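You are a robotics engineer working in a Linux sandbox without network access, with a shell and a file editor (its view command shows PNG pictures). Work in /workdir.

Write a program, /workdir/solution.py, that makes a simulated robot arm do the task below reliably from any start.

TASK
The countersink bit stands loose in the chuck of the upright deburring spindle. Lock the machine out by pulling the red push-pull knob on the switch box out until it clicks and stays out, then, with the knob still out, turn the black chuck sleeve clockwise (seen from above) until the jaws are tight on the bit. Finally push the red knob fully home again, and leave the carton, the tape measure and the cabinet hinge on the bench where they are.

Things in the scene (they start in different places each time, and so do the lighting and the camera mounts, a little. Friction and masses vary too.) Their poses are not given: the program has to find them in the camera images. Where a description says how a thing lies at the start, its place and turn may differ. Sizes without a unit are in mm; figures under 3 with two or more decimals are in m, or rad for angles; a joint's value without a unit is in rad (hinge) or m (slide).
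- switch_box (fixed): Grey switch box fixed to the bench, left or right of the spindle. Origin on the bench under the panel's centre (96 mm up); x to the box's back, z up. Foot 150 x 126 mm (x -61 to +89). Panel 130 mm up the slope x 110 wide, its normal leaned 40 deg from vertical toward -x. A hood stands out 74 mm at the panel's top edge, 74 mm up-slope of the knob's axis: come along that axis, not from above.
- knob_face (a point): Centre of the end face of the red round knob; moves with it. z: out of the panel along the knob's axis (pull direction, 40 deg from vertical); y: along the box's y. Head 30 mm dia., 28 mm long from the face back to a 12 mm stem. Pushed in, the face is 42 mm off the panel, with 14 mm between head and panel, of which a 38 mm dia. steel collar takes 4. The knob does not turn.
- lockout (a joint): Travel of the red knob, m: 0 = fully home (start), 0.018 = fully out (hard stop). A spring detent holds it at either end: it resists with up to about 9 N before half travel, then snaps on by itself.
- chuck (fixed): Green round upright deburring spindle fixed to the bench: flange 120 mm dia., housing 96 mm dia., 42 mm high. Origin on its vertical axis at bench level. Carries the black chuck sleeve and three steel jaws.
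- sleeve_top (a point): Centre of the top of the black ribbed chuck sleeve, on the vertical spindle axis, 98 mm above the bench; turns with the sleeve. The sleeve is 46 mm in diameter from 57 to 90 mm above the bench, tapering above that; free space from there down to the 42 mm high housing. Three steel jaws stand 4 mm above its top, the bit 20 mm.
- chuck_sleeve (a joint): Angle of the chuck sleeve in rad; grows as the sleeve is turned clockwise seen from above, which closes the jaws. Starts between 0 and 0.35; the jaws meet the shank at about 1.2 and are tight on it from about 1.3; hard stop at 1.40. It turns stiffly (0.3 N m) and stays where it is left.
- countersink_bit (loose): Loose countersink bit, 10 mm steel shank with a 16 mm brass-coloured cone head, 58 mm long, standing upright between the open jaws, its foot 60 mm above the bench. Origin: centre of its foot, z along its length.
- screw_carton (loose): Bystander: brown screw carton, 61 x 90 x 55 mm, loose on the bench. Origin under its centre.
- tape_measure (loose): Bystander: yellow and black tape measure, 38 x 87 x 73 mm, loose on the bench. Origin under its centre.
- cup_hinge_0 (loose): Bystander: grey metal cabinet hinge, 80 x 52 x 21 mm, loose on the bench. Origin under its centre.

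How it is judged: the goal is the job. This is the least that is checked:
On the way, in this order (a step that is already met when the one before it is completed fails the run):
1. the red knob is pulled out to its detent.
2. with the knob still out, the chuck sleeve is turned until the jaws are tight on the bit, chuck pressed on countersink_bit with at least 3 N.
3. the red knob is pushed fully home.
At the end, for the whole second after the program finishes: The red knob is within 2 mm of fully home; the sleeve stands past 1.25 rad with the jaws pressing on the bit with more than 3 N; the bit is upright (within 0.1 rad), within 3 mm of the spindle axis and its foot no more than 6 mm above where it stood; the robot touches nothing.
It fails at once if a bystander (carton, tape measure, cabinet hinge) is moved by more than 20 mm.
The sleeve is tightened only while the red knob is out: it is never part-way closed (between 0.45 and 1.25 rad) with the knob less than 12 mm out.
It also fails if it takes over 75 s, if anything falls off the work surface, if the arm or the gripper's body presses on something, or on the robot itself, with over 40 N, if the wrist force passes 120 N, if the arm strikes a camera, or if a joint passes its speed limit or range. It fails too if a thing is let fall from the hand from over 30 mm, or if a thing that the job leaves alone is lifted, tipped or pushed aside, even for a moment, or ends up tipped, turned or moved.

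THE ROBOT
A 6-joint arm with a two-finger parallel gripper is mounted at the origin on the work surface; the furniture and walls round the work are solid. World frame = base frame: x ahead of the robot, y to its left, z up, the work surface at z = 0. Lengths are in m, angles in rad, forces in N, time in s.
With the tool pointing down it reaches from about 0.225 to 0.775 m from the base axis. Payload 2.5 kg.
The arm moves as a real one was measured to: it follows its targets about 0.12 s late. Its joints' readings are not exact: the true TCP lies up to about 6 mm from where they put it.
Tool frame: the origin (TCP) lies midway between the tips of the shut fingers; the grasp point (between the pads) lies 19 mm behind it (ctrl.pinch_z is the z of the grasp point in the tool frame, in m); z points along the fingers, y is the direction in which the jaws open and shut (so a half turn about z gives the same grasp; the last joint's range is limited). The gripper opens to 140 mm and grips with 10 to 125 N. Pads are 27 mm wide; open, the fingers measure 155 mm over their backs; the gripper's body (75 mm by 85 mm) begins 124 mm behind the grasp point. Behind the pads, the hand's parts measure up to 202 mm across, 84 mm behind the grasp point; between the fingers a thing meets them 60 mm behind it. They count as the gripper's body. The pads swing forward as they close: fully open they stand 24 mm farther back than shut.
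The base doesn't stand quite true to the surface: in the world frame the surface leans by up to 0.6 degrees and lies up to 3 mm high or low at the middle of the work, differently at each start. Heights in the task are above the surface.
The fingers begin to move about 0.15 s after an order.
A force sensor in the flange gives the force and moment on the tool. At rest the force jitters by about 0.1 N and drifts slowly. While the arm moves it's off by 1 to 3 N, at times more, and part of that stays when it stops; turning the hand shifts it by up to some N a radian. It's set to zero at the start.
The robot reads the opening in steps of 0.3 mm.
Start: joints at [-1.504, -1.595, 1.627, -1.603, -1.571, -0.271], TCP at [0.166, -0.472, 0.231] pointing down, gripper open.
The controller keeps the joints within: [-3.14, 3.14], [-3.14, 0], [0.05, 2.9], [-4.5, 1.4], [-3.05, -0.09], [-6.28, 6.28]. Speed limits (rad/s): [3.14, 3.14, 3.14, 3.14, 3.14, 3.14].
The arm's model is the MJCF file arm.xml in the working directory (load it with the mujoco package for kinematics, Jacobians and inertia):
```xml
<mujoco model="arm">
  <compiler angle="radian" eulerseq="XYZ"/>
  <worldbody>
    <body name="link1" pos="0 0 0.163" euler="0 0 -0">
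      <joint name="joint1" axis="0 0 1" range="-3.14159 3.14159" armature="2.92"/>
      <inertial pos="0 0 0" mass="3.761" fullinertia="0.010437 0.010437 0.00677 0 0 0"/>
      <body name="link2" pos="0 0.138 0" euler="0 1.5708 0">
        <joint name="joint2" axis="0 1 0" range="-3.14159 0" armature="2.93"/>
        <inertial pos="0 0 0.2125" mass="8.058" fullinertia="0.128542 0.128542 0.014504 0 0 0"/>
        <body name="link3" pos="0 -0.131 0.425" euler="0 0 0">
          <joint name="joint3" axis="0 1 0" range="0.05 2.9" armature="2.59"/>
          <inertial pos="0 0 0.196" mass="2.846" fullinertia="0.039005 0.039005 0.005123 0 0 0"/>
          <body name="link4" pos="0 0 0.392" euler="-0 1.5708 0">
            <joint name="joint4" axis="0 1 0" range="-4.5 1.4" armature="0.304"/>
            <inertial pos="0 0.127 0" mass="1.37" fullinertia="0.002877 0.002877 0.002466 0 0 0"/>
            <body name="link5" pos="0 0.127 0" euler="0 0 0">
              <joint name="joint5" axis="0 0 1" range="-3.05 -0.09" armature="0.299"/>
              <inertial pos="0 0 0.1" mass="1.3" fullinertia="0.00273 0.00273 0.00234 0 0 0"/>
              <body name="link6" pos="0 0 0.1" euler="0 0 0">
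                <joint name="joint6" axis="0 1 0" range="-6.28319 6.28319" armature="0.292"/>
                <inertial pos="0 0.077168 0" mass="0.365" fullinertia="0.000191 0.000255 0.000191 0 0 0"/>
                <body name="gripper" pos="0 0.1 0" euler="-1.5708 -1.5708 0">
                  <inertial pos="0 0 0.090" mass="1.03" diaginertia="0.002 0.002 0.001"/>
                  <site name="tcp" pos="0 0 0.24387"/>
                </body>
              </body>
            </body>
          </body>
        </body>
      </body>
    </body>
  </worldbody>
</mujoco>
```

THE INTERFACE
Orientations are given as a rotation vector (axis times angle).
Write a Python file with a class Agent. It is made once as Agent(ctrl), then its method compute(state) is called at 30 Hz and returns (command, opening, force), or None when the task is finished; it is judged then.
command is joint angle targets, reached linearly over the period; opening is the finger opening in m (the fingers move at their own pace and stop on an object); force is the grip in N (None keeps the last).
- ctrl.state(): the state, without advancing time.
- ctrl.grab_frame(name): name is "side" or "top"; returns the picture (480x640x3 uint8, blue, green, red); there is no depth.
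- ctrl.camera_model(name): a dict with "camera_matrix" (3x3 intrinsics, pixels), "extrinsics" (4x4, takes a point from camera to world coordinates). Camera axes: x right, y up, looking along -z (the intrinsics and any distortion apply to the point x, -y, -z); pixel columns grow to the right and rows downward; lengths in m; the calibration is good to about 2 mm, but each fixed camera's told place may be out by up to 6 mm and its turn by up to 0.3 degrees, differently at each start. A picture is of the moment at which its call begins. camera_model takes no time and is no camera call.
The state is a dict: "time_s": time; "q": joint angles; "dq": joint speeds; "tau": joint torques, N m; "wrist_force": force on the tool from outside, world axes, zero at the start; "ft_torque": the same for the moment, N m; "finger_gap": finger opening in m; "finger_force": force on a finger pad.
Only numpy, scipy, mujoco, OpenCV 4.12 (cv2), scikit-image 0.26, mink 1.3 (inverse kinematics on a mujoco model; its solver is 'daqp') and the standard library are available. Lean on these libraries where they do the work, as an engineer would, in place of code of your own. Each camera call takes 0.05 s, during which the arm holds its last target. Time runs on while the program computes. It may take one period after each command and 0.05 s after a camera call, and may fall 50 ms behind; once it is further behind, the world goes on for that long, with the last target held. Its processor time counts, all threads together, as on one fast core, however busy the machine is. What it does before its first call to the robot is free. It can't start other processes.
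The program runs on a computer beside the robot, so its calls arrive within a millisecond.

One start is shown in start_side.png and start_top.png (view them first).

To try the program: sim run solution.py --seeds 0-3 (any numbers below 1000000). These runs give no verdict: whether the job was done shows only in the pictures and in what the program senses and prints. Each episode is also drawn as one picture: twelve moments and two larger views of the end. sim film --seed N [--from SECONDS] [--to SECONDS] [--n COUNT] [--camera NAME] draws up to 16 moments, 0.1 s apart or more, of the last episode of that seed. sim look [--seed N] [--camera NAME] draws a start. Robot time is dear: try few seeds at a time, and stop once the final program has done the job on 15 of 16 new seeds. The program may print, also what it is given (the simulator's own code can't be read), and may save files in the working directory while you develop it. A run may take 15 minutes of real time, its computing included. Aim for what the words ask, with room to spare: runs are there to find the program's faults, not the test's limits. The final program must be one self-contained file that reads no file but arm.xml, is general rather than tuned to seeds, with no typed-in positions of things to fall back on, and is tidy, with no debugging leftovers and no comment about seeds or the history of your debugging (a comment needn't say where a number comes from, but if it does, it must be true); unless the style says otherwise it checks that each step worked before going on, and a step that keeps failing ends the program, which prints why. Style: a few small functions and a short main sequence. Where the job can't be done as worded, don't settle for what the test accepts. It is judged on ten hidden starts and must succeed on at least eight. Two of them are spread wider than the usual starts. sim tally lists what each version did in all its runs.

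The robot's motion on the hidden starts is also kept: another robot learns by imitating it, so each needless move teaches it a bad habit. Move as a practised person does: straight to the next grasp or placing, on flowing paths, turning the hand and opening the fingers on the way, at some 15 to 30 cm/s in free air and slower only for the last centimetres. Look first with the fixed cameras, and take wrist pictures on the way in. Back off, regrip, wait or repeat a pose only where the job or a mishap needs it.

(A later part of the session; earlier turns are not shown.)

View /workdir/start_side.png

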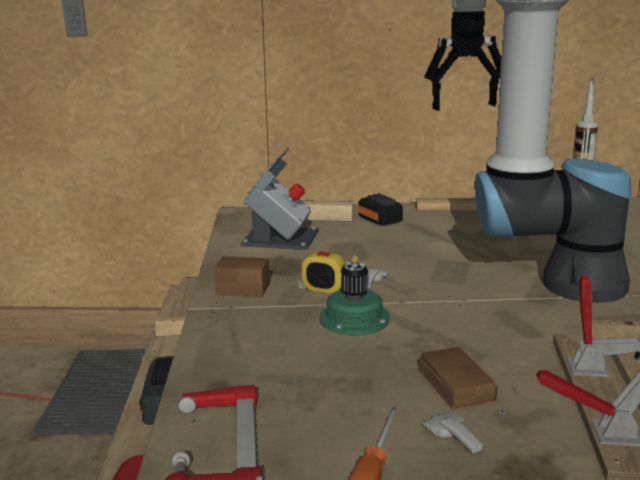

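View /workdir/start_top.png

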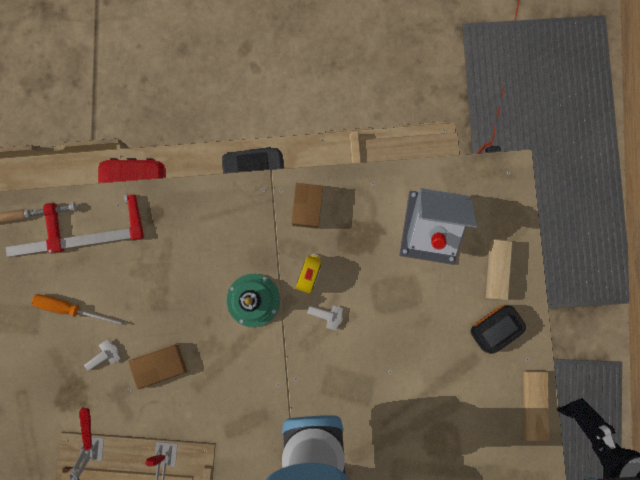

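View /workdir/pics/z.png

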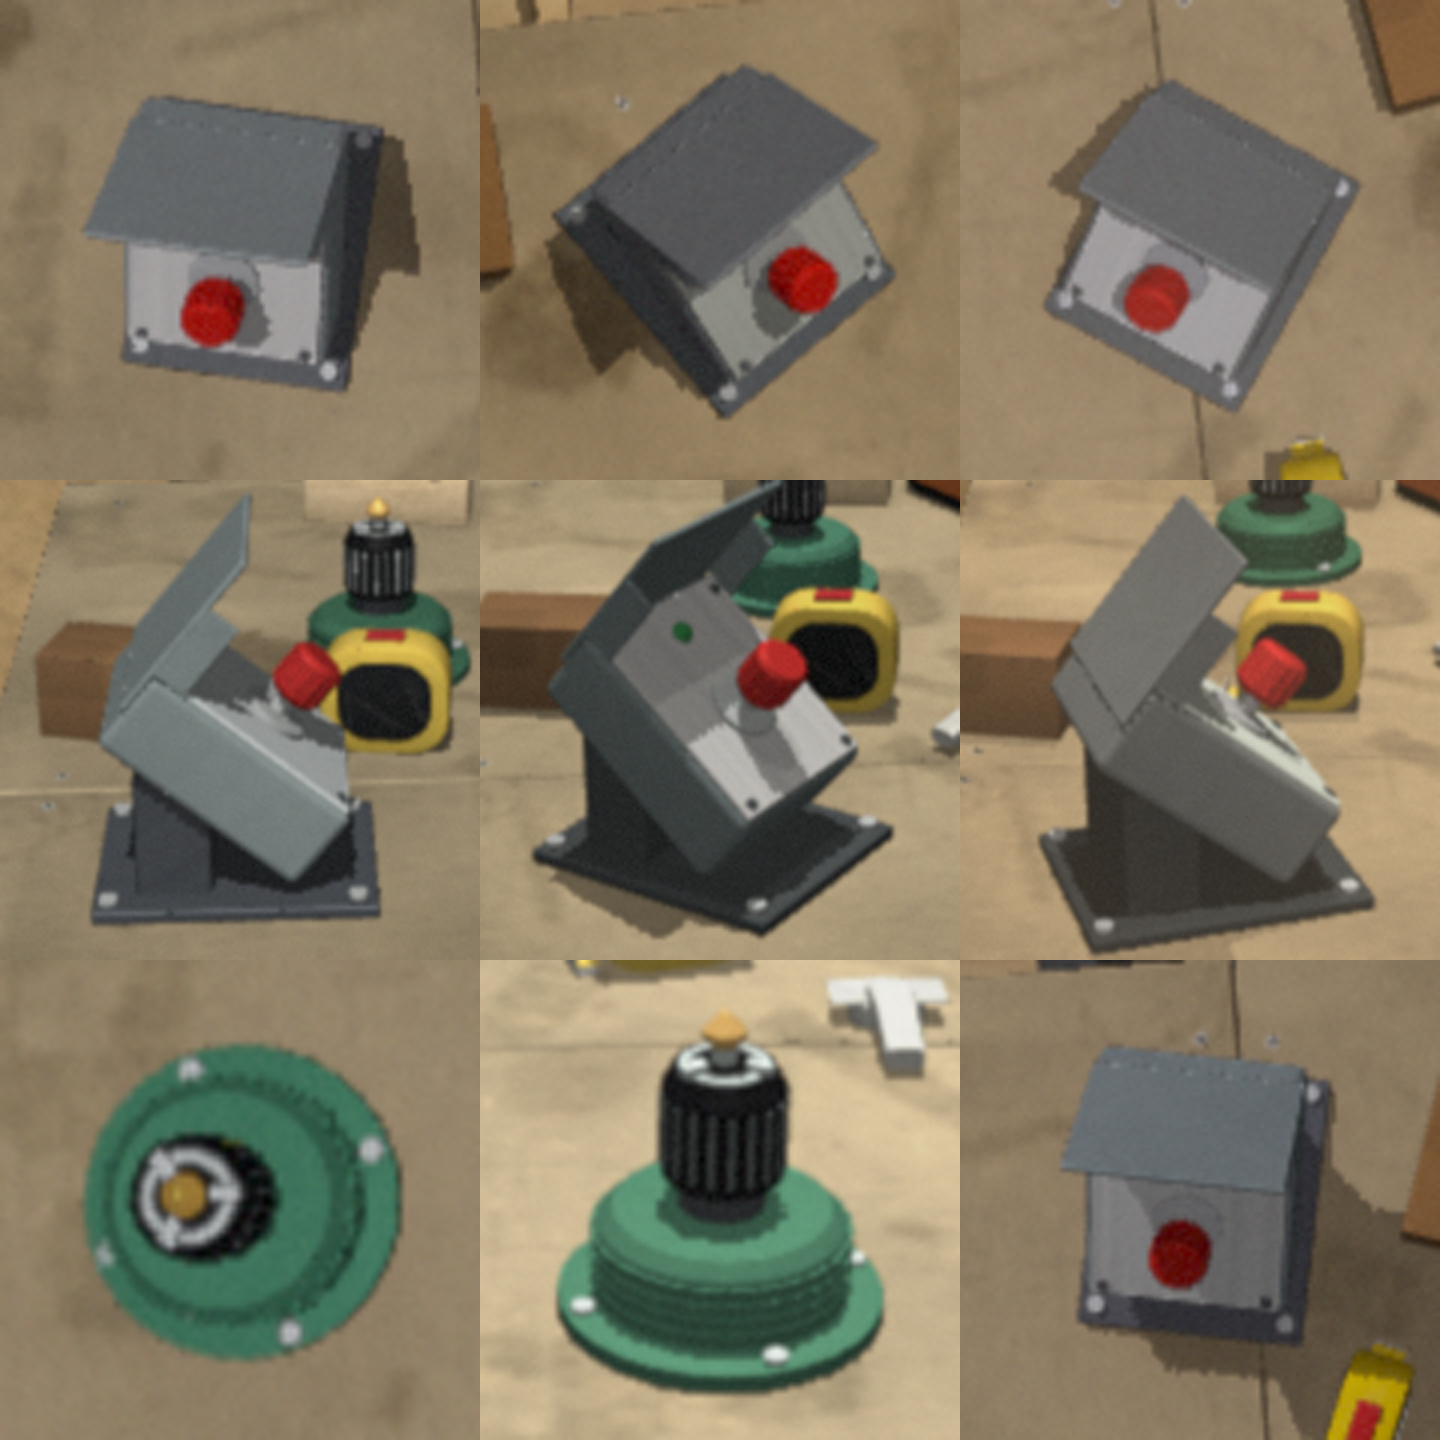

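```bash
cd /workdir; cat > v.py <<'E'
import pickle,cv2,numpy as np,itertools,time
from scipy.optimize import minimize
from scipy.spatial.transform import Rotation as Rot
D=[pickle.load(open(f'data/s{i}.pkl','rb')) for i in range(16)]
def proj(cam,P):
    E=cam['extrinsics'];p=(np.atleast_2d(P)-E[:3,3])@E[:3,:3]*[1,-1,-1]@cam['camera_matrix'].T
    return p[:,:2]/p[:,2:]
def ray(cam,uv):
    E=cam['extrinsics'];d=E[:3,:3]@(np.linalg.solve(cam['camera_matrix'],[*uv,1])*[1,-1,-1]);return E[:3,3],d/np.linalg.norm(d)
def onz(cam,uv,z):
    o,d=ray(cam,uv);return o+d*(z-o[2])/d[2]
def cub(*r): return np.array(list(itertools.product(*r)))
PR=Rot.from_euler('y',-40,degrees=True)
def pan(P): return PR.apply(P)+[0,0,.096]
def parts(k=-.009,hw=.058,ht=.068,dep=.045):
    return [cub((-.061,.089),(-.063,.063),(0,.006)),pan(cub((-.065,.065),(-.055,.055),(-dep,0))),pan(cub((.065,ht),(-hw,hw),(0,.074)))]
def chroma(im):
    f=im.astype(np.float32)+1;return f/f.sum(2,keepdims=True)
def cover(cam,score,ps):
    S=4
    px=[proj(cam,p) for p in ps];a=np.vstack(px);lo=np.maximum(a.min(0).astype(int)-1,0);hi=a.max(0).astype(int)+2
    sc=score[lo[1]:hi[1],lo[0]:hi[0]]
    m=np.zeros((sc.shape[0]*S,sc.shape[1]*S),np.uint8)
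    for p in px: cv2.fillConvexPoly(m,cv2.convexHull((((p-lo+.5)*S-.5)*16).astype(np.int32)),255,shift=4)
    return (cv2.resize(m,sc.shape[::-1],interpolation=cv2.INTER_AREA)*sc).sum()/255
if __name__=='__main__':
  out=[]
  for i,d in enumerate(D):
    im,cam=d['top'];c=chroma(im);w=c[...,2]-c[...,0];b=np.median(w)
    grey=np.clip((0.55*b-w)/(0.3*b),-1,1)
    red=(c[...,2]-c[...,1]>.25)&(c[...,1]-c[...,0]<.08)
    grey[red]=1
    n,l,st,ce=cv2.connectedComponentsWithStats(red.astype(np.uint8))
    best=[]
    for j in range(1,n):
        if 80<st[j,4]<400:
            k=onz(cam,ce[j],.112)
            for y in np.arange(-1.5,1.5,.15):
                R=Rot.from_euler('z',y);o=k-R.apply(pan([[-.009,0,.028]])[0]);o[2]=0
                best.append((cover(cam,grey,[R.apply(p)+o for p in parts()]),j,o[0],o[1],y))
    s,j,*x=max(best)
    place=lambda x:[Rot.from_euler('z',x[2]).apply(p)+[x[0],x[1],0] for p in parts()]
    r=minimize(lambda x:-cover(cam,grey,place(x)),x,method='Nelder-Mead',options=dict(initial_simplex=np.vstack([x,x+np.diag([.005,.005,.08])]),xatol=5e-4,fatol=1))
    k=onz(cam,ce[j],.112);loc=Rot.from_euler('z',-r.x[2]).apply(k-[*r.x[:2],0])
    ims,cs=d['side'];c2=chroma(ims);red2=(c2[...,2]-c2[...,1]>.25)&(c2[...,1]-c2[...,0]<.08)
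    n,l,st2,ce2=cv2.connectedComponentsWithStats(red2.astype(np.uint8));pk=proj(cs,k)[0]
    jj=min([a for a in range(1,n) if st2[a,4]>60],key=lambda a:np.linalg.norm(ce2[a]-pk))
    o,dd=ray(cs,ce2[jj]);e=(o-k)-dd*((o-k)@dd)
    g=(c[...,1]-c[...,2]>.08)&(c[...,1]-c[...,0]>.03);n,l,st3,ce3=cv2.connectedComponentsWithStats(g.astype(np.uint8));a=1+st3[1:,4].argmax()
    ct=max(cv2.findContours((l==a).astype(np.uint8),0,1)[0],key=len);el=cv2.fitEllipse(ct);sp=onz(cam,el[0],.006)
    print(i,'b%.2f'%b,r.x.round(3),round(-r.fun),r.nfev,'knob loc',(loc*1e3).round(1),'area',st[j,4],st2[jj,4],'side-top',(e*1e3).round(1),'spin',sp.round(3),np.round(el[1],1),np.linalg.norm(sp[:2]-r.x[:2]).round(3))
    row=[]
    for I,C in (d['top'],d['side']):
        cc=proj(C,[*r.x[:2],.09])[0].astype(int);h=50 if C is cam else 80;f=320/2/h
        z=cv2.resize(I[cc[1]-h:cc[1]+h,cc[0]-h:cc[0]+h],(320,320),interpolation=cv2.INTER_CUBIC)
        for p in place(r.x): cv2.polylines(z,[cv2.convexHull(((proj(C,p)-cc+h+.5)*f-.5).astype(np.int32))],True,(0,255,0),1)
        row.append(z)
    out.append(np.hstack(row))
  cv2.imwrite('pics/z.png',np.vstack([np.hstack(out[j*2:j*2+2]) for j in range(4)]))
E
python3 v.py
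```

View /workdir/pics/z.png

```text
0 b0.12 [ 0.494  0.229 -0.134] 3970 56 knob loc [-2.57e+01 -1.00e-01  1.12e+02] area 204 386 side-top [-4.6  0.9 -2.6] spin [ 0.629 -0.114  0.006] [50.7 51. ] 0.368
1 b0.14 [ 0.598 -0.177  0.674] 3953 61 knob loc [-24.9  -1.5 112. ] area 194 170 side-top [ 1.3 -0.6  2.2] spin [0.565 0.16  0.006] [51.  52.1] 0.338
2 b0.13 [0.553 0.199 0.08 ] 3819 58 knob loc [-26.7  -0.3 112. ] area 188 329 side-top [ 1.7  3.  -6.6] spin [ 0.499 -0.083  0.006] [50.  50.4] 0.288
3 b0.11 [ 0.614 -0.283  0.107] 4077 58 knob loc [-26.8   0.3 112. ] area 198 175 side-top [-1.  -1.   3.1] spin [0.497 0.07  0.006] [50.4 50.6] 0.372
4 b0.12 [ 0.595  0.134 -0.203] 3862 54 knob loc [-25.9   0.2 112. ] area 200 289 side-top [ 7.1  1.6 -1.7] spin [ 0.493 -0.204  0.006] [51.  51.8] 0.353
5 b0.13 [ 0.579 -0.251 -0.439] 3832 74 knob loc [-26.6  -0.8 112. ] area 190 188 side-top [ 2.5  1.1 -3.1] spin [0.577 0.159 0.006] [49.7 50.1] 0.41
6 b0.11 [0.56  0.187 0.323] 3811 57 knob loc [-2.64e+01 -1.00e-01  1.12e+02] area 192 311 side-top [-0.7 -0.2  0.4] spin [ 0.567 -0.21   0.006] [50.  50.4] 0.397
7 b0.12 [ 0.463 -0.114 -0.36 ] 3842 78 knob loc [-26.9  -1.3 112. ] area 204 223 side-top [-0.3 -0.1  0.4] spin [0.578 0.179 0.006] [51.1 52.5] 0.315
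8 b0.14 [0.519 0.235 0.359] 3832 67 knob loc [-26.2   0.  112. ] area 186 345 side-top [-2.  -2.4  5.5] spin [ 0.506 -0.253  0.006] [50.1 51.2] 0.489
9 b0.12 [ 0.581 -0.084  0.031] 3679 49 knob loc [-2.67e+01 -1.00e-01  1.12e+02] area 186 195 side-top [ -1.    3.7 -11.3] spin [0.507 0.149 0.006] [50.2 51.2] 0.245
10 b0.13 [ 0.524  0.091 -0.528] 3532 71 knob loc [-2.44e+01  1.00e-01  1.12e+02] area 187 120 side-top [-2.8 -1.4  3.5] spin [ 0.645 -0.209  0.006] [49.2 49.8] 0.323
11 b0.12 [ 0.565  0.124 -0.09 ] 3892 67 knob loc [-26.7   1.3 112. ] area 189 264 side-top [18.2  2.7 -1.3] spin [ 0.5   -0.211  0.006] [50.9 51.7] 0.342
12 b0.11 [ 0.606 -0.128  0.171] 3758 57 knob loc [-26.9   0.3 112. ] area 186 191 side-top [ 4.3 -0.9  4.5] spin [0.457 0.312 0.006] [49.7 51.7] 0.465
13 b0.11 [ 0.525 -0.261 -0.126] 4148 48 knob loc [-26.6  -0.4 112. ] area 204 179 side-top [-5.7 -0.7  1.9] spin [0.614 0.291 0.006] [51.2 51.7] 0.559
14 b0.12 [ 0.517 -0.154  0.393] 3878 59 knob loc [-25.8  -0.3 112. ] area 206 174 side-top [7.7 0.2 0.3] spin [0.512 0.269 0.006] [50.9 51.2] 0.423
15 b0.12 [ 0.522  0.205 -0.555] 3791 57 knob loc [-25.5  -0.8 112. ] area 200 386 side-top [-2.8  0.9 -2.4] spin [ 0.504 -0.19   0.006] [51.1 51.8] 0.395
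```

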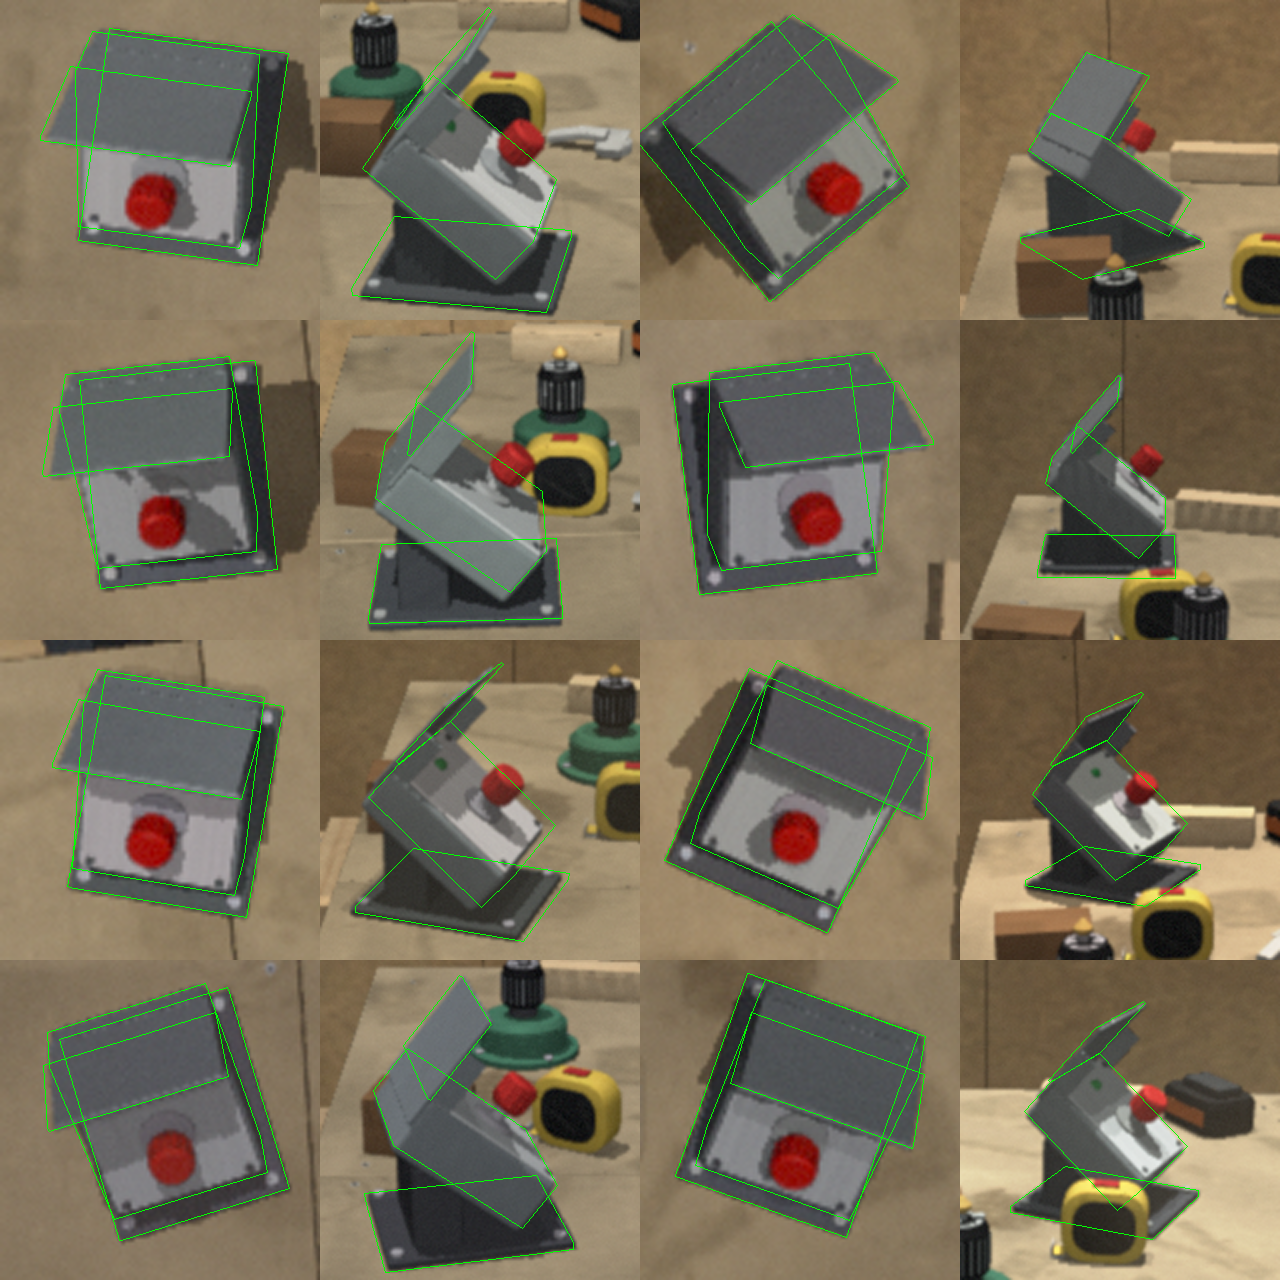

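```bash
cd /workdir; cat > solution.py <<'E'
"""Lock out the deburring spindle, tighten its chuck, and push the lock-out knob home again.

The fixed cameras place the knob and the spindle to within some millimetres. In every contact
the hand yields to the wrist force, which takes up the rest, and each step is checked by feel.
"""
from itertools import product

import cv2
import mink
import mujoco
import numpy as np
from scipy.interpolate import BSpline
from scipy.optimize import minimize
from scipy.spatial.transform import Rotation

DT = 1 / 30
UP = np.array([0.0, 0.0, 1.0])
JOINT_RANGE = [(-3.14, 3.14), (-3.14, 0), (0.05, 2.9), (-4.5, 1.4), (-3.05, -0.09), (-6.28, 6.28)]
TRIES = 3

# Shapes (m). Panel frame: origin at its centre, x up the slope, z along the knob's axis.
PANEL_TILT = Rotation.from_euler("y", -40, degrees=True)
PANEL_CENTRE = 0.096 * UP
KNOB_CENTRE = PANEL_CENTRE + PANEL_TILT.apply([-0.010, 0, 0.028])
KNOB_DIAMETER, KNOB_LENGTH, KNOB_TRAVEL = 0.030, 0.028, 0.018
SLEEVE_DIAMETER = 0.046
FLANGE_RADIUS, FLANGE_HEIGHT = 0.060, 0.008
HOUSING_RADIUS, HOUSING_HEIGHT = 0.048, 0.042

# Grasps.
FINGER_ROOM = 0.036         # opening beyond a thing's diameter
KNOB_GRASP_DEPTH = 0.024    # fingertips past the knob's face
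SLEEVE_GRASP_HEIGHT = 0.061  # fingertips above the bench
SLEEVE_LEAD = 1.1           # rad: the hand is wound back by this before it turns the sleeve
LIGHT_GRIP, KNOB_GRIP, SLEEVE_GRIP = 15.0, 40.0, 70.0

# Motion and feel.
SPEED, ACCELERATION = 0.28, 0.7
YIELD = 0.0006              # m/s of giving way per N on the wrist
KNOB_SPEED = 0.022
STOP_FORCE = 15.0           # N: more than the detent can resist, so the knob is at an end stop
TURN_SPEED = 0.9            # rad/s
TIGHT_TORQUE = 1.0          # N m: the free sleeve takes 0.3


class StepFailed(Exception):
    """A step did not work; the message says why."""


# ---------------------------------------------------------------- seeing

class View:
    """One picture from a fixed camera, with the camera's geometry and colour masks."""

    def __init__(self, ctrl, name):
        model = ctrl.camera_model(name)
        pose = np.asarray(model["extrinsics"])
        self.origin = pose[:3, 3]
        self.to_pixels = model["camera_matrix"] @ np.diag([1, -1, -1]) @ pose[:3, :3].T
        image = ctrl.grab_frame(name).astype(np.float32) + 1
        blue, green, red = cv2.split(image / image.sum(axis=2, keepdims=True))
        self.red = (red - green > 0.22) & (green - blue < 0.08)
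        self.green = (green - red > 0.06) & (green - blue > 0.02)
        self.warmth = red - blue

    def project(self, points):
        pixels = (points - self.origin) @ self.to_pixels.T
        return pixels[..., :2] / pixels[..., 2:]

    def ray(self, pixel):
        direction = np.linalg.solve(self.to_pixels, [*pixel, 1])
        return direction / np.linalg.norm(direction)

    def at_height(self, pixel, height):
        direction = self.ray(pixel)
        return self.origin + direction * (height - self.origin[2]) / direction[2]

    def area_of_disc(self, centre, diameter):
        return np.pi / 4 * (diameter * abs(np.linalg.det(self.to_pixels)) ** 0.5
                            / np.linalg.norm(centre - self.origin)) ** 2

    def match(self, likeness, parts, pose, zoom=4):
        """Sum of the likeness image over the silhouette of convex parts at pose (x, y, yaw)."""
        outlines = [self.project(yawed(pose[2]).apply(p) + [*pose[:2], 0]) for p in parts]
        corners = np.vstack(outlines)
        low = np.maximum(corners.min(axis=0).astype(int), 0)
        high = np.maximum(corners.max(axis=0).astype(int) + 2, 0)
        patch = likeness[low[1]:high[1], low[0]:high[0]]
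        if patch.size == 0:
            return 0.0
        mask = np.zeros(np.multiply(patch.shape, zoom), np.uint8)
        for outline in outlines:
            fine = np.int32(((outline - low + 0.5) * zoom - 0.5) * 16)
            cv2.fillConvexPoly(mask, cv2.convexHull(fine), 255, shift=4)
        return np.sum(cv2.resize(mask, patch.shape[::-1], interpolation=cv2.INTER_AREA) * patch) / 255

    def fit(self, name, likeness, parts, guesses):
        """The pose (x, y, yaw) at which the parts best cover what looks like them (likeness +1)."""
        if not guesses:
            raise StepFailed(f"the {name} is not to be seen")
        start = np.array(max(guesses, key=lambda pose: self.match(likeness, parts, pose, zoom=1)))
        simplex = np.vstack([start, start + np.diag([0.005, 0.005, 0.1])])
        best = minimize(lambda pose: -self.match(likeness, parts, pose), start, method="Nelder-Mead",
                        options={"initial_simplex": simplex, "xatol": 1e-3, "fatol": 1, "maxfev": 90})
        if -best.fun < 0.6 * self.match(np.ones_like(likeness), parts, best.x):
            raise StepFailed(f"nothing in the picture has the shape of the {name}")
        return best.x


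def yawed(angle):
    return Rotation.from_rotvec(angle * UP)


def block(*ranges):
    return np.array(list(product(*ranges)))


def drum(radius, height):
    angles = np.linspace(0, 2 * np.pi, 32, endpoint=False)
    return np.array([(radius * np.cos(a), radius * np.sin(a), z) for a in angles for z in (0, height)])


def blobs(mask, least, most):
    """Centres of the mask's patches with an area (pixels) between least and most."""
    _, _, stats, centres = cv2.connectedComponentsWithStats(mask.astype(np.uint8))
    return [c for c, area in zip(centres[1:], stats[1:, cv2.CC_STAT_AREA]) if least < area < most]


def find_knob(top):
    """The knob head's centre and the box's yaw: the red spot that a grey box's silhouette fits round."""
    foot = block((-0.061, 0.089), (-0.063, 0.063), (0, 0.006))
    case = PANEL_CENTRE + PANEL_TILT.apply(block((-0.065, 0.065), (-0.055, 0.055), (-0.045, 0)))
    hood = PANEL_CENTRE + PANEL_TILT.apply(block((0.064, 0.067), (-0.056, 0.056), (0, 0.074)))
    grey = np.clip(1.8 - 3.3 * top.warmth / np.median(top.warmth[::4, ::4]), -1, 1)
    grey[top.red] = 1
    spots = [top.at_height(pixel, KNOB_CENTRE[2]) for pixel in blobs(top.red, 80, 400)]
    guesses = [(*(spot - yawed(yaw).apply(KNOB_CENTRE))[:2], yaw)
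               for spot in spots for yaw in np.arange(-1.6, 1.7, 0.2)]
    x, y, yaw = top.fit("switch box", grey, [foot, case, hood], guesses)
    centre = yawed(yaw).apply(KNOB_CENTRE) + [x, y, 0]
    return min(spots, key=lambda spot: np.linalg.norm(spot - centre)), yaw


def find_spindle(top):
    """The point on the bench under the spindle's axis."""
    patches = blobs(top.green, 600, 4000)
    green = np.where(top.green, 1, -1).astype(np.float32)
    guesses = [(*top.at_height(pixel, FLANGE_HEIGHT)[:2], 0) for pixel in patches]
    parts = [drum(FLANGE_RADIUS, FLANGE_HEIGHT), drum(HOUSING_RADIUS, HOUSING_HEIGHT)]
    for contour in cv2.findContours(np.uint8(top.green), cv2.RETR_EXTERNAL, cv2.CHAIN_APPROX_SIMPLE)[0]:
        cv2.fillConvexPoly(green, cv2.convexHull(contour), 1)
    x, y, _ = top.fit("spindle", green, parts, guesses)
    return np.array([x, y, 0])


def top_view_error(top, side, knob):
    """How far the knob lies from where the top view put it, going by both views and its height."""
    whole = side.area_of_disc(knob, KNOB_DIAMETER)
    pixels = [p for p in blobs(side.red, 0.8 * whole, 2 * whole) if np.linalg.norm(p - side.project(knob)) < 20]
    if not pixels:
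        return np.zeros(3)
    rows, misses = [1.5 * UP[None]], [[0.0]]
    for view, pixel in ((top, top.project(knob)), (side, pixels[0])):
        across = np.eye(3) - np.outer(view.ray(pixel), view.ray(pixel))
        rows.append(across)
        misses.append(across @ (view.origin - knob))
    return np.linalg.lstsq(np.vstack(rows), np.concatenate(misses), rcond=None)[0]


def survey(ctrl):
    """The centre of the knob's face, the box's yaw and the foot of the spindle's axis."""
    top, side = View(ctrl, "top"), View(ctrl, "side")
    knob, yaw = find_knob(top)
    error = top_view_error(top, side, knob)
    face = knob + error + KNOB_LENGTH / 2 * (yawed(yaw) * PANEL_TILT).apply(UP)
    return face, yaw, find_spindle(top) + error * [1, 1, 0]


# ---------------------------------------------------------------- moving

class Arm:
    """The arm's orders and senses. Its moves are generators that yield once a control period."""

    def __init__(self):
        model = mujoco.MjModel.from_xml_path("arm.xml")
        model.jnt_range[:] = JOINT_RANGE
        self.config = mink.Configuration(model)
        self.task = mink.FrameTask("tcp", "site", position_cost=1.0, orientation_cost=0.3, lm_damping=1.0)
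        self.limits = [mink.ConfigurationLimit(model)]
        self.state = self.q = self.pos = self.rot = self.opening = None
        self.grip = LIGHT_GRIP
        self.zero = np.zeros(6)

    def sense(self, state):
        self.state = state
        if self.q is None:
            self.order(np.array(state["q"]))
            self.opening = state["finger_gap"]

    def wrench(self):
        """Force and moment on the tool since the last tare."""
        return np.r_[self.state["wrist_force"], self.state["ft_torque"]] - self.zero

    def tare(self):
        self.zero = self.zero + self.wrench()

    def fk(self, q):
        self.config.update(q)
        site = self.config.data.site("tcp")
        return site.xpos.copy(), site.xmat.reshape(3, 3).copy()

    def ik(self, pos, rot, seed):
        self.task.set_target(mink.SE3.from_rotation_and_translation(mink.SO3.from_matrix(rot), pos))
        self.config.update(seed)
        for _ in range(100):
            step = mink.solve_ik(self.config, [self.task], 1.0, "daqp", damping=1e-6, limits=self.limits)
            self.config.integrate_inplace(step, 1.0)
            if np.linalg.norm(self.task.compute_error(self.config)) < 2e-5:
                return self.config.q
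        raise StepFailed(f"the arm cannot reach {pos.round(3)}")

    def order(self, q):
        self.q = q
        self.pos, self.rot = self.fk(q)

    def route(self, pos, rot, back_out, run_in):
        """A joint spline that backs out along the fingers, swings over and runs in along them to a pose."""
        points = [self.q]
        for share in (0.5, 1.0) if back_out else ():
            points.append(self.ik(self.pos - share * back_out * self.rot[:, 2], self.rot, points[-1]))
        swing = np.arctan2(pos[1], pos[0]) - np.arctan2(self.pos[1], self.pos[0])
        seed = points[-1] + [swing, 0, 0, 0, 0, 0]
        for share in (1.0, 0.5, 0.0) if run_in else (0.0,):
            seed = self.ik(pos - share * run_in * rot[:, 2], rot, seed)
            points.append(seed)
        degree = min(3, len(points) - 1)
        knots = np.r_[[0] * degree, np.linspace(0, 1, len(points) - degree + 1), [1] * degree]
        return BSpline(knots, points, degree)

    def travel(self, pos, rot, opening, back_out=0.0, run_in=0.0, arrive=0.02):
        """One flowing move to a pose, slowing to the speed `arrive`; the fingers are set on the way."""
        path = self.route(pos, rot, back_out, run_in)
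        samples = np.linspace(0, 1, 150)
        joints = path(samples)
        tips = np.array([self.fk(q)[0] for q in joints])
        steps = np.hypot(np.linalg.norm(np.diff(tips, axis=0), axis=1),
                         0.1 * np.linalg.norm(np.diff(joints, axis=0), axis=1))
        length = np.r_[0, np.cumsum(steps)]
        done = speed = 0.0
        while done < length[-1]:
            speed = min(speed + ACCELERATION * DT, SPEED, arrive + 3.5 * (length[-1] - done))
            done += speed * DT
            if done > 0.5 * back_out:
                self.opening = opening
            self.order(path(np.interp(done, length, samples)))
            yield

    def comply(self, velocity=0.0, spin=0.0):
        """One period of motion at a velocity and a spin about the vertical, giving way to the force."""
        pos = self.pos + (velocity + YIELD * self.wrench()[:3]) * DT
        self.order(self.ik(pos, yawed(spin * DT).as_matrix() @ self.rot, self.q))
        yield

    def grasp(self, name, diameter, grip):
        """Close lightly, let the fixed thing centre the hand, then grip."""
        self.opening, self.grip = 0.0, LIGHT_GRIP
        for _ in range(5):
            yield
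        self.tare()
        for _ in range(90):
            yield from self.comply()
            if self.state["finger_gap"] < diameter + 0.002 and self.state["finger_force"] > 5:
                break
        if abs(self.state["finger_gap"] - diameter) > 0.004:
            raise StepFailed(f"the fingers stopped at {self.state['finger_gap']:.3f} m, not on the {name}")
        self.grip = grip

    def release(self, diameter):
        """Open until the fingers are clear of the thing."""
        self.opening = diameter + FINGER_ROOM
        for _ in range(45):
            yield
            if self.state["finger_gap"] > diameter + FINGER_ROOM / 3:
                return
        raise StepFailed("the fingers do not open")

    def slide_to_stop(self, direction, farthest):
        """Move along a direction until something resists harder than the detent; returns the distance."""
        start = self.pos
        while -self.wrench()[:3] @ direction < STOP_FORCE:
            if (self.pos - start) @ direction > farthest:
                raise StepFailed("the knob's end stop was not felt")
            yield from self.comply(KNOB_SPEED * direction)
        return (self.pos - start) @ direction


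# ---------------------------------------------------------------- the job

def pointing(frame, near):
    """The hand's attitude with the fingers down the frame's z and the jaws along its y, nearest to `near`."""
    options = [frame.as_matrix() @ np.diag(flip) for flip in ([-1, 1, -1], [1, -1, -1])]
    return max(options, key=lambda rot: np.trace(rot.T @ near))


def pull_knob(arm, face, hand):
    """Pull the knob out; returns where the hand found its face before the pull."""
    out = -hand[:, 2]
    yield from arm.travel(face - KNOB_GRASP_DEPTH * out, hand, KNOB_DIAMETER + FINGER_ROOM, run_in=0.11)
    yield from arm.grasp("knob", KNOB_DIAMETER, KNOB_GRIP)
    found = arm.pos + KNOB_GRASP_DEPTH * out
    pulled = yield from arm.slide_to_stop(out, KNOB_TRAVEL + 0.010)
    if pulled < KNOB_TRAVEL - 0.004:
        raise StepFailed(f"the knob came out only {pulled:.3f} m")
    yield from arm.release(KNOB_DIAMETER)
    return found


def tighten_sleeve(arm, spindle, hand):
    yield from arm.travel(spindle + SLEEVE_GRASP_HEIGHT * UP, hand, SLEEVE_DIAMETER + FINGER_ROOM,
                          back_out=0.12, run_in=0.17)
    yield from arm.grasp("sleeve", SLEEVE_DIAMETER, SLEEVE_GRIP)
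    turned = spin = 0.0
    while arm.wrench()[5] < TIGHT_TORQUE and turned < 1.7:
        spin = min(spin + 3 * DT, TURN_SPEED, max(0.3, 3 * (1.1 - turned)))
        turned += spin * DT
        yield from arm.comply(spin=-spin)
    print("turned", turned)
    yield from arm.release(SLEEVE_DIAMETER)


def push_knob(arm, face, hand):
    out = -hand[:, 2]
    arm.grip = LIGHT_GRIP
    yield from arm.travel(face + (KNOB_TRAVEL + 0.012) * out, hand, 0.0, back_out=0.17, run_in=0.08)
    arm.tare()
    pushed = yield from arm.slide_to_stop(-out, KNOB_TRAVEL + 0.026)
    print("pushed", pushed)
    yield from arm.travel(arm.pos + 0.05 * out, hand, 0.0)


def job(ctrl, arm):
    face, yaw, spindle = survey(ctrl)
    swing = yawed(np.arctan2(face[1], face[0]) - np.arctan2(arm.pos[1], arm.pos[0])).as_matrix()
    knob_hand = pointing(yawed(yaw) * PANEL_TILT, swing @ arm.rot)
    sleeve_hand = yawed(SLEEVE_LEAD).as_matrix() @ pointing(yawed(yaw), knob_hand)
    print("seen", face, yaw, spindle)
    found = yield from pull_knob(arm, face, knob_hand)
    print("found", (found - face) @ knob_hand)
    yield from tighten_sleeve(arm, spindle + (found - face) * [1, 1, 0], sleeve_hand)
    yield from push_knob(arm, found, knob_hand)


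class Agent:
    def __init__(self, ctrl):
        self.arm = Arm()
        self.job = job(ctrl, self.arm)

    def compute(self, state):
        self.arm.sense(state)
        try:
            next(self.job)
        except StopIteration:
            return None
        except StepFailed as reason:
            print(f"Stopped: {reason}")
            return None
        return self.arm.q, self.arm.opening, self.arm.grip
E
cat > off.py <<'E'
import pickle,time,numpy as np,solution as S
class C:
    def __init__(s,i): s.d=pickle.load(open(f'data/s{i}.pkl','rb'))
    def camera_model(s,n): return s.d[n][1]
    def grab_frame(s,n): return s.d[n][0]
if __name__=='__main__':
  for i in range(16):
    t=time.process_time();r=S.survey(C(i));t=time.process_time()-t
    c=C(i);top,side=S.View(c,'top'),S.View(c,'side');k,_=S.find_knob(top)
    print(i,r[0].round(4),round(r[1],3),r[2].round(4),'%.2fs'%t,(S.top_view_error(top,side,k)*1e3).round(1),S.find_spindle(top).round(4))
  a=S.Arm();print(a.fk(np.array([-1.504, -1.595, 1.627, -1.603, -1.571, -0.271])))
E
python3 off.py
```

```text
0 [0.457  0.2341 0.1212] -0.136 [ 0.6266 -0.1131  0.    ] 0.10s [-2.2  0.5 -0.5] [ 0.6288 -0.1136  0.    ]
1 [ 0.5736 -0.2     0.1226] 0.677 [0.5661 0.1593 0.    ] 0.08s [ 0.7 -0.5  0.9] [0.5655 0.1597 0.    ]
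2 [0.5186 0.1983 0.1201] 0.078 [ 0.5004 -0.0812  0.    ] 0.07s [ 0.9  1.9 -1.7] [ 0.4994 -0.0831  0.    ]
3 [ 0.5783 -0.2875  0.1229] 0.107 [0.4965 0.0693 0.    ] 0.08s [-0.6 -0.6  1.1] [0.4971 0.0699 0.    ]
4 [0.5642 0.1415 0.1214] -0.197 [ 0.4974 -0.2039  0.    ] 0.07s [ 3.6  0.7 -0.4] [ 0.4939 -0.2046  0.    ]
5 [ 0.5481 -0.2359  0.1211] -0.443 [0.5781 0.1592 0.    ] 0.07s [ 1.4  0.4 -0.6] [0.5767 0.1588 0.    ]
6 [0.5258 0.1752 0.1221] 0.322 [ 0.5665 -0.2103  0.    ] 0.08s [-0.3 -0.4  0.4] [ 0.5668 -0.2098  0.    ]
7 [ 0.4286 -0.103   0.1222] -0.358 [0.5777 0.1796 0.    ] 0.08s [-0.1 -0.3  0.5] [0.5778 0.1799 0.    ]
8 [0.4845 0.221  0.1237] 0.353 [ 0.5056 -0.256   0.    ] 0.09s [-1.1 -2.1  2. ] [ 0.5067 -0.2539  0.    ]
9 [ 0.5452 -0.0829  0.1187] 0.033 [0.507  0.1517 0.    ] 0.07s [-0.3  2.1 -3. ] [0.5074 0.1496 0.    ]
10 [0.4951 0.1072 0.1222] -0.527 [ 0.6452 -0.2094  0.    ] 0.08s [ 0.5 -0.4  0.4] [ 0.6447 -0.209   0.    ]
11 [0.5385 0.1299 0.1213] -0.092 [ 0.5092 -0.21    0.    ] 0.07s [ 9.   1.2 -0.4] [ 0.5001 -0.2112  0.    ]
12 [ 0.5727 -0.135   0.1233] 0.164 [0.4585 0.3117 0.    ] 0.08s [ 2.1 -0.8  1.5] [0.4564 0.3125 0.    ]
13 [ 0.4865 -0.258   0.1226] -0.124 [0.6122 0.2909 0.    ] 0.08s [-2.8 -0.5  0.8] [0.615  0.2914 0.    ]
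14 [ 0.489  -0.1677  0.1219] 0.397 [0.5164 0.2686 0.    ] 0.09s [ 3.9 -0.1  0.2] [0.5125 0.2686 0.    ]
15 [0.4908 0.2225 0.1213] -0.549 [ 0.5026 -0.1896  0.    ] 0.08s [-1.4  0.4 -0.4] [ 0.504  -0.1901  0.    ]
(array([ 0.16577449, -0.47156975,  0.23148191]), array([[ 3.31412220e-01, -9.43486037e-01, -1.93580462e-04],
       [-9.43486048e-01, -3.31412181e-01, -2.10700824e-04],
       [ 1.34638363e-04,  2.52469293e-04, -9.99999959e-01]]))
```

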